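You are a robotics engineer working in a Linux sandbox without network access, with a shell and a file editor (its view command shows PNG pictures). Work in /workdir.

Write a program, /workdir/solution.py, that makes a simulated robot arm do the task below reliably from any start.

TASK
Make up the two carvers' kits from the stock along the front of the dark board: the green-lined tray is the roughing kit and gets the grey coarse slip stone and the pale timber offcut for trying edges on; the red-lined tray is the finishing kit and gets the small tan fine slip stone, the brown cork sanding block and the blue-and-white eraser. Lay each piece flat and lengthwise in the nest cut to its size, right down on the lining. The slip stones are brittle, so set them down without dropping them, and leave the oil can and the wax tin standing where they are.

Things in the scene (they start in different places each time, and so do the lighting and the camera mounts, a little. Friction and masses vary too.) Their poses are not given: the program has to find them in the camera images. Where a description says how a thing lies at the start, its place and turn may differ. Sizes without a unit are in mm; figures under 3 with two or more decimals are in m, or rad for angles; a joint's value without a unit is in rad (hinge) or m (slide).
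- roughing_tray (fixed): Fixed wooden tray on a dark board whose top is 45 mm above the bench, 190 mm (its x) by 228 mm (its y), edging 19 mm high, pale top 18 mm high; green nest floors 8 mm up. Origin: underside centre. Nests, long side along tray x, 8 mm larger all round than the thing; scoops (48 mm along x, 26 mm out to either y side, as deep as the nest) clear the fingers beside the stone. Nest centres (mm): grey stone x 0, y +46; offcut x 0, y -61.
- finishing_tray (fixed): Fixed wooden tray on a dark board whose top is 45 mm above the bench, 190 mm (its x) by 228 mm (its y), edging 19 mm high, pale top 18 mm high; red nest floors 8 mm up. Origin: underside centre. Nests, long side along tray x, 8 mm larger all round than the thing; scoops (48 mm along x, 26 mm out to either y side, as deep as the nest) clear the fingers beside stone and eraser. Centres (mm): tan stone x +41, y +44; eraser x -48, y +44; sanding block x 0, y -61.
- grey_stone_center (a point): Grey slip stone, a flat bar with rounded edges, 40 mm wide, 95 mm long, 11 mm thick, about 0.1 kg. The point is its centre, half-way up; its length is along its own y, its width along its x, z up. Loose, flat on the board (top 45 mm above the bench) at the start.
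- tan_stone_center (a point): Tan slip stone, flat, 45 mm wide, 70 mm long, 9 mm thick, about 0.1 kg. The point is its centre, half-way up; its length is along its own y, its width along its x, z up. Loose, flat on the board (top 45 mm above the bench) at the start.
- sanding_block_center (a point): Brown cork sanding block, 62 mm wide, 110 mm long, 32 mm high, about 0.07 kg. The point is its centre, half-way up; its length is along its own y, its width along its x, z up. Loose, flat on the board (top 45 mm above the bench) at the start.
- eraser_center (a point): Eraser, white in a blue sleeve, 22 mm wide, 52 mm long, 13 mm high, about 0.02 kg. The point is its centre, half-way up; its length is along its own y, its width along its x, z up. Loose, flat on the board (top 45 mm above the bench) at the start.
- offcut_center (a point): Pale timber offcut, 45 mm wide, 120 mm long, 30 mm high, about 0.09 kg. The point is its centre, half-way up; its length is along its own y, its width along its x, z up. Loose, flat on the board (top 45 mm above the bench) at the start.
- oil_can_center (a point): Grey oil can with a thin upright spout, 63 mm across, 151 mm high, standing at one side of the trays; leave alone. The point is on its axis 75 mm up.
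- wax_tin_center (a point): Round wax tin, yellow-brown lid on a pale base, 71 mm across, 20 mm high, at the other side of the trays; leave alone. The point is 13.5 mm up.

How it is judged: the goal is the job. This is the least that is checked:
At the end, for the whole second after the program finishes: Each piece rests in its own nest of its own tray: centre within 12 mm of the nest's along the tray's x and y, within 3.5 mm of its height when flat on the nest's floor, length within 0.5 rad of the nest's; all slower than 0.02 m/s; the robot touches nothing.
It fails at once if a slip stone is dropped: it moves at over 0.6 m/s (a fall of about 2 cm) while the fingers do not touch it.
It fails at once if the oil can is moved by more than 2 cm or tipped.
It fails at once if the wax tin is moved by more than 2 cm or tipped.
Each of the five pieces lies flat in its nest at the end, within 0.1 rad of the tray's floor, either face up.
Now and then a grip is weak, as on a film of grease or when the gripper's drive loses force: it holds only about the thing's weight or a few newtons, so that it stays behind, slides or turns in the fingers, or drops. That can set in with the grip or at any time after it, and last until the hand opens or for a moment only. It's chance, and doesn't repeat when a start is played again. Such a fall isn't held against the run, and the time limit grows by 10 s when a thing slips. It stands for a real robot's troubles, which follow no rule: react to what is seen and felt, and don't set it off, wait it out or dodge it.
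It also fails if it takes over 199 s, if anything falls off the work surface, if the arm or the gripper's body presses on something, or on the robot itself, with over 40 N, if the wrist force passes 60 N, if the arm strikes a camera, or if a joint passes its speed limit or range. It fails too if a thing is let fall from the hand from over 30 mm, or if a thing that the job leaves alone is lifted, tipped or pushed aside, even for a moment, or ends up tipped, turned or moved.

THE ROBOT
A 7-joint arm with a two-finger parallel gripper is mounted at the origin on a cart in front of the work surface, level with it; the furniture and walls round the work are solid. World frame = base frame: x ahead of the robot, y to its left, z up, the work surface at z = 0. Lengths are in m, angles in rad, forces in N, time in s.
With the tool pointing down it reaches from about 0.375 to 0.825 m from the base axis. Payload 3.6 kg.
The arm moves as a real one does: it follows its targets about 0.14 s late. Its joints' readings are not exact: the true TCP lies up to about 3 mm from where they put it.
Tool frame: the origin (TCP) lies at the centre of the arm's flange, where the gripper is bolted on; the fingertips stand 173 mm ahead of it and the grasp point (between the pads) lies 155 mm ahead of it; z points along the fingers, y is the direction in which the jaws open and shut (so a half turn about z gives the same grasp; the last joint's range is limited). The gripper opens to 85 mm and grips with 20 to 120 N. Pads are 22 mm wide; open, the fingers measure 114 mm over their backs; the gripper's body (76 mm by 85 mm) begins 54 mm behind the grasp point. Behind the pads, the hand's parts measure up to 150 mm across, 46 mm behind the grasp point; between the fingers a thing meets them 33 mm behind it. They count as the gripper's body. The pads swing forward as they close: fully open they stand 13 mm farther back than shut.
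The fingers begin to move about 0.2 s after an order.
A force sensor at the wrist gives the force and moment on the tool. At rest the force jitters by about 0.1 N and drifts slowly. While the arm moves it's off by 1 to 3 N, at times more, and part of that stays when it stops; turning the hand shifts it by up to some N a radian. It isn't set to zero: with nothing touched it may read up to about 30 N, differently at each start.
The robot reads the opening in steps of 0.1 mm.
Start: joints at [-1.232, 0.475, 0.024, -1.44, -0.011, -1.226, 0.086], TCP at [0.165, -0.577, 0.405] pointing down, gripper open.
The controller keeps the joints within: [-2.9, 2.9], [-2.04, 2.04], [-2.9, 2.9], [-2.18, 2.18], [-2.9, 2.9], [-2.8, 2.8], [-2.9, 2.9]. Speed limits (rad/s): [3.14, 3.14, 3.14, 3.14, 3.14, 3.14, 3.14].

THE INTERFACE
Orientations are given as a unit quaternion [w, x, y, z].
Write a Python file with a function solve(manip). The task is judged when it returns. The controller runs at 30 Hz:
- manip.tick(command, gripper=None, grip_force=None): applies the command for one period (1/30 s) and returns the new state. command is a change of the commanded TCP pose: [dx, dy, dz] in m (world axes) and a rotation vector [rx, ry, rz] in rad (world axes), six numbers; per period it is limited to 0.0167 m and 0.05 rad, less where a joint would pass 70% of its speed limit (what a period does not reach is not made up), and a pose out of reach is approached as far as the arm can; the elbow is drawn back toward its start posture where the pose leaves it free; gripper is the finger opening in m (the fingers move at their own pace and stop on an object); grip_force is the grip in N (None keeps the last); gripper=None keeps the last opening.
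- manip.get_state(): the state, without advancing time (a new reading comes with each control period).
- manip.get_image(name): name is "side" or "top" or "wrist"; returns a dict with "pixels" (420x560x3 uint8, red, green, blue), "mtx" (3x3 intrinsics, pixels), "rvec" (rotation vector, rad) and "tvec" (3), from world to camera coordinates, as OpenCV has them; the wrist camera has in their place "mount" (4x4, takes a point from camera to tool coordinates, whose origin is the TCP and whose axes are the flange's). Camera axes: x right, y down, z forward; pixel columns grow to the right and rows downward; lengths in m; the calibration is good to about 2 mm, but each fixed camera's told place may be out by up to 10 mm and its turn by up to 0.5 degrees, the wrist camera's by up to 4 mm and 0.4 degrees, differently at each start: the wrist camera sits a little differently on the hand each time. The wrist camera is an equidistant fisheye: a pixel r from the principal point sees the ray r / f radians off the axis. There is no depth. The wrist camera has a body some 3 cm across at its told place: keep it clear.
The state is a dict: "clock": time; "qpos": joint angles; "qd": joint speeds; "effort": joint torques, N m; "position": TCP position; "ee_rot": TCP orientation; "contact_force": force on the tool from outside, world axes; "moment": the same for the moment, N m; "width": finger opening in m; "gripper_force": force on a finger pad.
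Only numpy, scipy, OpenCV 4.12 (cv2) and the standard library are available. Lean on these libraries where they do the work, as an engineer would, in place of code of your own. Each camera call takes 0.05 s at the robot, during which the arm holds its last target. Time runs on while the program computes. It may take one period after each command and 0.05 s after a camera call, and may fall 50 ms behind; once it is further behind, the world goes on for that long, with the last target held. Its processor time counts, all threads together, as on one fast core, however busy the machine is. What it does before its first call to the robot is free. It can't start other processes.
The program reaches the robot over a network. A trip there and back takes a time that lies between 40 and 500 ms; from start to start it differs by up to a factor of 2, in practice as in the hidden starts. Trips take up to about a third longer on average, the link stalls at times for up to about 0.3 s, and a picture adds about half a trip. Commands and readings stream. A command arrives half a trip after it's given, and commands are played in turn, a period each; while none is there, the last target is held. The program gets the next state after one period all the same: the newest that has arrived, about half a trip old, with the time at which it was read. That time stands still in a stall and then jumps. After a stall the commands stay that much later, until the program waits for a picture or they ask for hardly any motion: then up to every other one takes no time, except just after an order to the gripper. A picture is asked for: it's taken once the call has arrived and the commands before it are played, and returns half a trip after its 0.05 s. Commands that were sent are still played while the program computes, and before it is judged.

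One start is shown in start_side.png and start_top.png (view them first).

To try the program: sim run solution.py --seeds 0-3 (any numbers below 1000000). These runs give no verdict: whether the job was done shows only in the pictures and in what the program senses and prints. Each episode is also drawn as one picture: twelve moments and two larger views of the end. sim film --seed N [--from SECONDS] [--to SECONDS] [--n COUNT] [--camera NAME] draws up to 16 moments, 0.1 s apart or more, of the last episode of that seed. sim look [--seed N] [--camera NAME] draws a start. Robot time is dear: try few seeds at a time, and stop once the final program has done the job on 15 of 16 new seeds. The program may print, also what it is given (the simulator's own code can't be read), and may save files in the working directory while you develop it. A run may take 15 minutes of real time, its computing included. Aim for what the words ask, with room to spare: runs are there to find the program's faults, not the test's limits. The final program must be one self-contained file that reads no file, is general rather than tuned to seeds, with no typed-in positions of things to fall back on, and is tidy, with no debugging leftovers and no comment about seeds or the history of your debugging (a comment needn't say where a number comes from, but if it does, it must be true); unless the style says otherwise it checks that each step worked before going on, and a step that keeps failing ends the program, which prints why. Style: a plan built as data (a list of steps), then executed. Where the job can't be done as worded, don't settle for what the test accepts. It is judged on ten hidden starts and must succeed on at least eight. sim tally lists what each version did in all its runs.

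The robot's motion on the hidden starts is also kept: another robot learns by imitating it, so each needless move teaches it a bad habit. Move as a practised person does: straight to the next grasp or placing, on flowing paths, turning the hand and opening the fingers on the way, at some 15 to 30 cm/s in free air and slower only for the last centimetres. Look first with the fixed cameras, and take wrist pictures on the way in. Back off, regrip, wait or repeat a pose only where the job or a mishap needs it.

```bash
cd /workdir; ls -la; sim --help; python3 -c "import sys;print(sys.version)"; nproc
```

View /workdir/start_side.png

View /workdir/start_top.png

```text
total 608
drwxr-xr-x  3 agent agent   4096 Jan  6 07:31 .
drwxr-xr-x 23 root  root    4096 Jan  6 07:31 ..
drwxr-xr-x  2 agent agent   4096 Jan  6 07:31 pics
-rw-r--r--  1 agent agent 376261 Jan  1  1970 start_side.png
-rw-r--r--  1 agent agent 230503 Jan  1  1970 start_top.png
usage: sim [-h] {run,look,film,tally} ...

positional arguments:
  {run,look,film,tally}

options:
  -h, --help            show this help message and exit
3.13.15 (main, Aug  5 2026, 12:25:43) [GCC 15.3.0]
4
```

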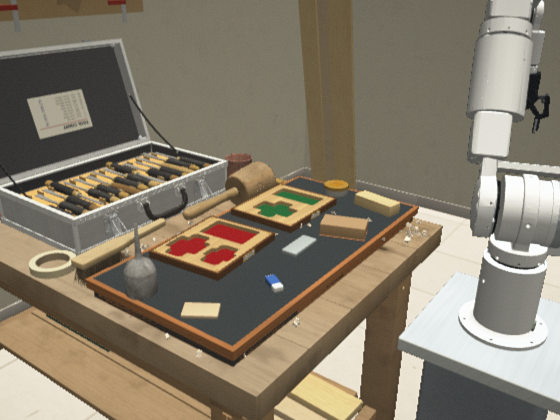

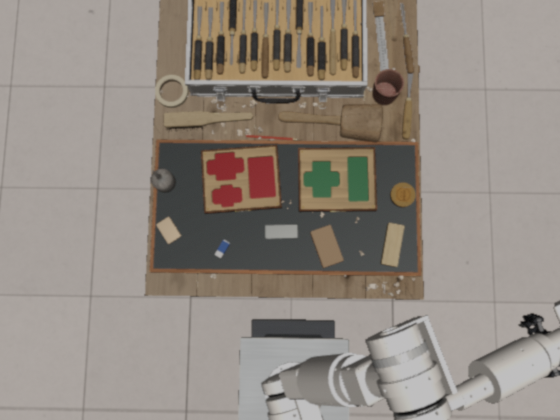

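```bash
cd /workdir; ls pics; for c in run look film tally; do sim $c --help; done; python3 -c "import cv2,scipy,numpy;print(cv2.__version__,scipy.__version__,numpy.__version__)"; python3 -c "import matplotlib"
```

```bash
cd /workdir; for s in 1 2 3 4 5 6; do sim look --seed $s --camera top; done; sim look --seed 1 --camera wrist; ls pics
```

```text
usage: sim run [-h] [--seeds SEEDS] [--film] program

positional arguments:
  program

options:
  -h, --help     show this help message and exit
  --seeds SEEDS
  --film
usage: sim look [-h] [--seed SEED] [--camera CAMERA]

options:
  -h, --help       show this help message and exit
  --seed SEED
  --camera CAMERA
usage: sim film [-h] [--seed SEED] [--from START] [--to STOP] [--n N]
                [--camera CAMERA]

options:
  -h, --help       show this help message and exit
  --seed SEED
  --from START
  --to STOP
  --n N
  --camera CAMERA
usage: sim tally [-h] [program]

positional arguments:
  program

options:
  -h, --help  show this help message and exit
4.12.0 1.16.1 2.3.5
Traceback (most recent call last):
  File "<string>", line 1, in <module>
    import matplotlib
ModuleNotFoundError: No module named 'matplotlib'
```

```text
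picture: /workdir/pics/look_1.png
picture: /workdir/pics/look_2.png
picture: /workdir/pics/look_3.png
picture: /workdir/pics/look_4.png
picture: /workdir/pics/look_5.png
picture: /workdir/pics/look_6.png
picture: /workdir/pics/look_7.png
look_1.png
look_2.png
look_3.png
look_4.png
look_5.png
look_6.png
look_7.png
```

```bash
cd /workdir; python3 -c "
import cv2,numpy as np
im=[cv2.imread(f'pics/look_{i}.png') for i in range(1,8)]
print([i.shape for i in im])
cv2.imwrite('m.png',np.vstack([np.hstack(im[:3]),np.hstack(im[3:6])]))"
```

View /workdir/m.png

View /workdir/pics/look_7.png

```text
[(420, 560, 3), (420, 560, 3), (420, 560, 3), (420, 560, 3), (420, 560, 3), (420, 560, 3), (420, 560, 3)]
```

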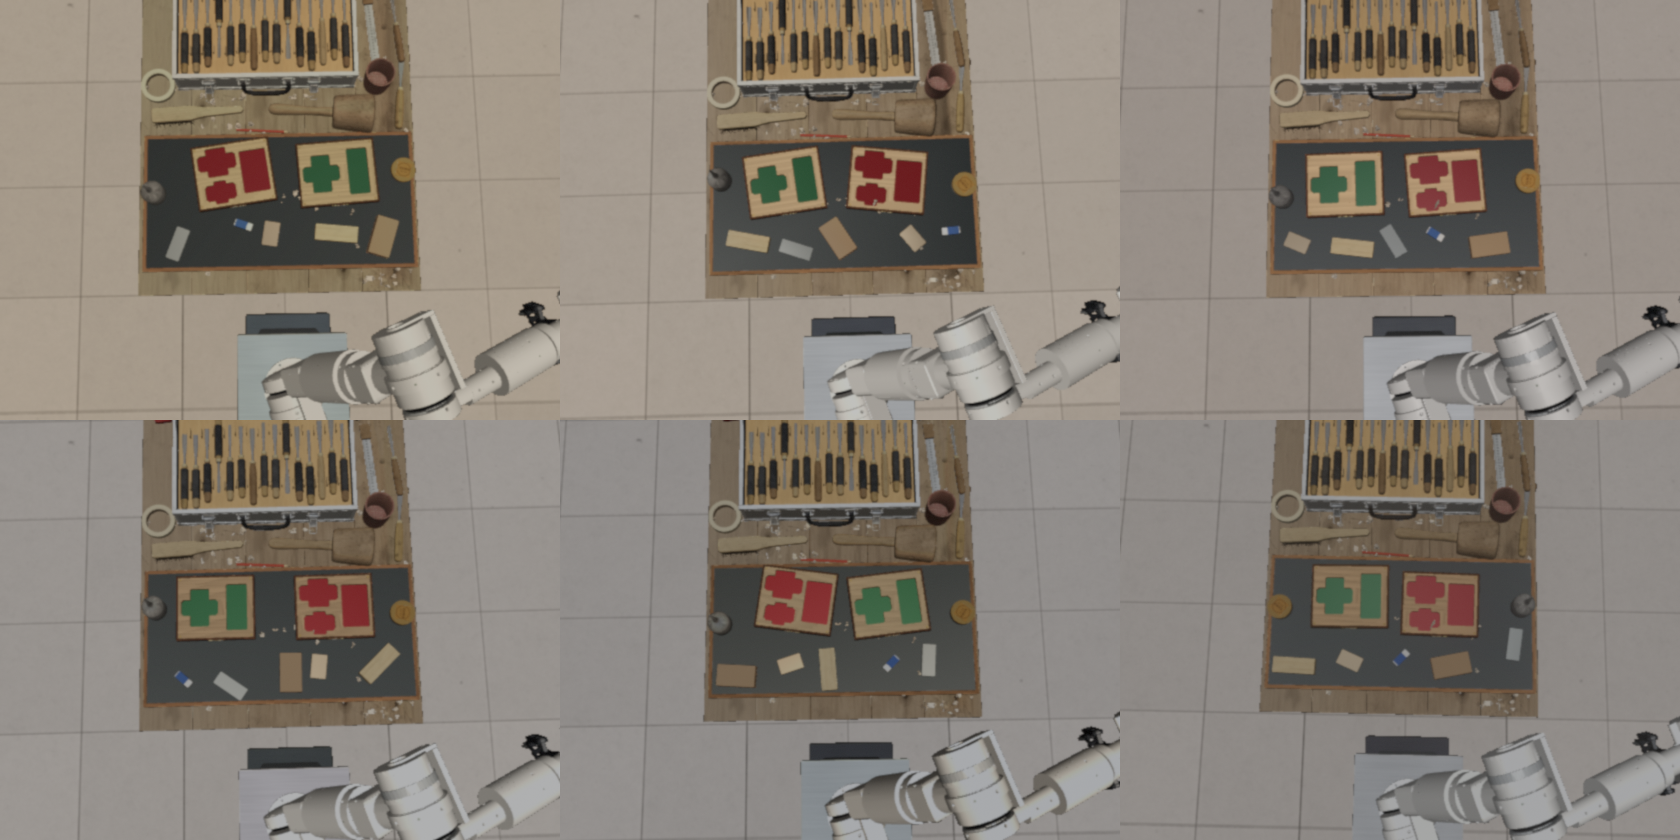

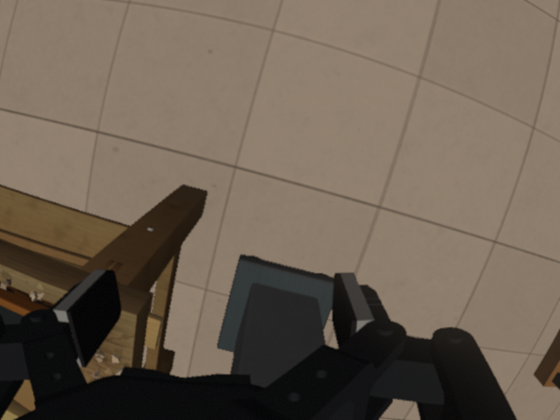

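```bash
cd /workdir; mkdir -p d; cat > probe0.py <<'E'
import numpy as np, pickle, time, os
def solve(manip):
    np.set_printoptions(precision=4,suppress=True)
    s=manip.get_state(); print(s)
    out={'s':s}
    for n in ['top','side','wrist']:
        im=manip.get_image(n); out[n]=im
        print(n,{k:v for k,v in im.items() if k!='pixels'}, manip.get_state()['clock'])
    k=len(os.listdir('/workdir/d'))
    pickle.dump(out,open(f'/workdir/d/p0_{k}.pkl','wb'))
E
sim run probe0.py --seeds 1; ls d
```

```text
seed 1: ran (2.94 s)
  peaks (forces smoothed over 0.04 s; joint_speed as a share of its limit): {'wrist_N': 0.02, 'joint_speed': 0.0}
  printed:
    {'clock': 0.0, 'qpos': array([-1.2337,  0.4792,  0.0264, -1.4404, -0.0082, -1.2242,  0.0849]), 'qd': array([-0.0011, -0.    ,  0.0014,  0.0018,  0.0005,  0.0007,  0.0005]), 'effort': array([ -0.2119, -36.7926,  -2.4139,  18.9841,  -1.1941,   0.0718,
             0.0212]), 'position': array([ 0.1657, -0.5776,  0.4021]), 'ee_rot': array([-0.0025,  0.7985, -0.602 ,  0.0003]), 'contact_force': array([  1.785 , -11.1775,  -5.0963]), 'moment': array([ 0.0293, -0.0155,  0.0343]), 'gripper_force': 0.0, 'width': 0.085455}
    top {'mtx': array([[542.0477,   0.    , 281.7145],
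           [  0.    , 542.0477, 212.3855],
           [  0.    ,   0.    ,   1.    ]]), 'rvec': array([ 2.1351, -2.176 ,  0.1404]), 'tvec': array([0.0456, 0.4913, 1.5473])} 0.375
    side {'mtx': array([[565.4024,   0.    , 286.5502],
           [  0.    , 565.4024, 204.99  ],
           [  0.    ,   0.    ,   1.    ]]), 'rvec': array([ 0.663 , -2.3179,  1.4931]), 'tvec': array([0.4234, 0.1993, 1.1572])} 0.825
    wrist {'mtx': array([[380.022 ,   0.    , 279.1885],
           [  0.    , 380.022 , 211.239 ],
           [  0.    ,   0.    ,   1.    ]]), 'mount': array([[-0.0002, -0.9649, -0.2628,  0.0664],
           [ 1.    , -0.0001, -0.0002,  0.0191],
           [ 0.0002, -0.2628,  0.9649,  0.0311],
           [ 0.    ,  0.    ,  0.    ,  1.    ]])} 1.4667
1 run
p0_0.pkl
```

```bash
cd /workdir; sim run probe0.py --seeds 2-6 | grep -E "seed|clock|\} [0-9]" | cut -c1-160; cat > rect.py <<'E'
import pickle,glob,cv2,numpy as np
out=[]
for f in sorted(glob.glob('d/p0_*.pkl')):
    d=pickle.load(open(f,'rb')); im=d['top']
    R=cv2.Rodrigues(np.array(im['rvec']))[0]; print(-R.T@im['tvec'], d['s']['position'], d['wrist']['mount'][:3,3], d['wrist']['mtx'][0])
    R2=cv2.Rodrigues(np.array(d['side']['rvec']))[0]; print('   side',-R2.T@d['side']['tvec'])
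    X,Y=np.meshgrid(np.arange(.8,.3,-.001),np.arange(.45,-.45,-.001),indexing='ij')
    P=np.stack([X,Y,0*X+.055],-1)@R.T+im['tvec']; uv=(P@im['mtx'].T); uv=(uv[...,:2]/uv[...,2:]).astype('f4')
    out.append(cv2.remap(im['pixels'],uv[...,0],uv[...,1],cv2.INTER_CUBIC)[...,::-1])
cv2.imwrite('m.png',np.vstack([np.hstack(out[i:i+2]) for i in (0,2,4)]))
E
python3 rect.py
```

View /workdir/m.png

```text
seed 2: ran (2.63 s)
    {'clock': 0.0, 'qpos': array([-1.2337,  0.4792,  0.0264, -1.4404, -0.0082, -1.2242,  0.0849]), 'qd': array([ 0.0006,  0.0004,  0.0009, -0.    ,  0.0003,  0.
           [  0.    ,   0.    ,   1.    ]]), 'rvec': array([ 2.1088, -2.1739,  0.1529]), 'tvec': array([0.0527, 0.5163, 1.5714])} 0.3167
           [  0.    ,   0.    ,   1.    ]]), 'rvec': array([ 0.6695, -2.2837,  1.478 ]), 'tvec': array([0.4673, 0.2058, 1.1333])} 0.7417
           [ 0.    ,  0.    ,  0.    ,  1.    ]])} 1.1583
seed 3: ran (2.93 s)
    {'clock': 0.0, 'qpos': array([-1.2337,  0.4792,  0.0264, -1.4404, -0.0082, -1.2242,  0.0849]), 'qd': array([-0.    ,  0.0006, -0.    ,  0.0002, -0.0002, -0.
           [  0.    ,   0.    ,   1.    ]]), 'rvec': array([ 2.1381, -2.1646,  0.1446]), 'tvec': array([0.0368, 0.5095, 1.5706])} 0.375
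           [  0.    ,   0.    ,   1.    ]]), 'rvec': array([ 0.749 , -2.2814,  1.5014]), 'tvec': array([0.4373, 0.2239, 1.1433])} 0.9667
           [ 0.    ,  0.    ,  0.    ,  1.    ]])} 1.4917
seed 4: ran (2.37 s)
    {'clock': 0.0, 'qpos': array([-1.2337,  0.4792,  0.0264, -1.4404, -0.0082, -1.2242,  0.0849]), 'qd': array([-0.0004, -0.0005, -0.0003,  0.0011,  0.0002, -0.
           [  0.    ,   0.    ,   1.    ]]), 'rvec': array([ 2.1064, -2.1808,  0.168 ]), 'tvec': array([0.0472, 0.5294, 1.5296])} 0.2833
           [  0.    ,   0.    ,   1.    ]]), 'rvec': array([ 0.7284, -2.2843,  1.5139]), 'tvec': array([0.4329, 0.2367, 1.1486])} 0.6333
           [ 0.    ,  0.    ,  0.    ,  1.    ]])} 0.975
seed 5: ran (3.19 s)
    {'clock': 0.0, 'qpos': array([-1.2337,  0.4792,  0.0264, -1.4404, -0.0082, -1.2242,  0.0849]), 'qd': array([-0.0007, -0.0009,  0.0006,  0.0008,  0.0003, -0.
           [  0.    ,   0.    ,   1.    ]]), 'rvec': array([ 2.1153, -2.164 ,  0.1728]), 'tvec': array([0.0432, 0.5197, 1.5623])} 0.5083
           [  0.    ,   0.    ,   1.    ]]), 'rvec': array([ 0.6626, -2.3042,  1.4758]), 'tvec': array([0.4498, 0.1883, 1.1313])} 1.1417
           [ 0.    ,  0.    ,  0.    ,  1.    ]])} 1.7
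seed 6: ran (2.95 s)
    {'clock': 0.0, 'qpos': array([-1.2337,  0.4792,  0.0264, -1.4404, -0.0082, -1.2242,  0.0849]), 'qd': array([-0.0001, -0.0005, -0.0001,  0.0011,  0.    , -0.
           [  0.    ,   0.    ,   1.    ]]), 'rvec': array([ 2.174 , -2.1175,  0.1558]), 'tvec': array([0.0113, 0.5058, 1.5683])} 0.3667
           [  0.    ,   0.    ,   1.    ]]), 'rvec': array([ 0.7061, -2.2949,  1.4756]), 'tvec': array([0.4411, 0.2073, 1.1484])} 0.8333
           [ 0.    ,  0.    ,  0.    ,  1.    ]])} 1.5167
[0.28967363 0.04057101 1.5974831 ] [ 0.16569865 -0.57759415  0.40206183] [0.0664444  0.0190657  0.03112877] [380.02198756   0.         279.18849095]
   side [-0.16169483  1.04656331  0.66070601]
[0.27945212 0.03113352 1.63082107] [ 0.16570323 -0.57759481  0.40206328] [0.06644011 0.01906297 0.03112566] [380.02198756   0.         279.18849095]
   side [-0.15550915  1.04397485  0.65650056]
[0.29237826 0.03918814 1.59226136] [ 0.16570057 -0.57759528  0.40206412] [0.06644585 0.01906609 0.03112855] [380.02198756   0.         279.18849095]
   side [-0.17191435  1.04646748  0.66193928]
[0.294237   0.03095641 1.62489414] [ 0.16569972 -0.57759409  0.40206323] [0.06644312 0.01906577 0.0311299 ] [380.02198756   0.         279.18849095]
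   side [-0.17986405  1.04330421  0.65389564]
[0.26702312 0.03802904 1.62483592] [ 0.16569925 -0.57759118  0.40206316] [0.0664399  0.01906376 0.03112766] [380.02198756   0.         279.18849095]
   side [-0.15193475  1.03680479  0.64780075]
[0.27314367 0.02109945 1.62491182] [ 0.16569539 -0.57759532  0.40206572] [0.06644434 0.01906584 0.03112914] [380.02198756   0.         279.18849095]
   side [-0.17839536  1.03991329  0.66557104]
```

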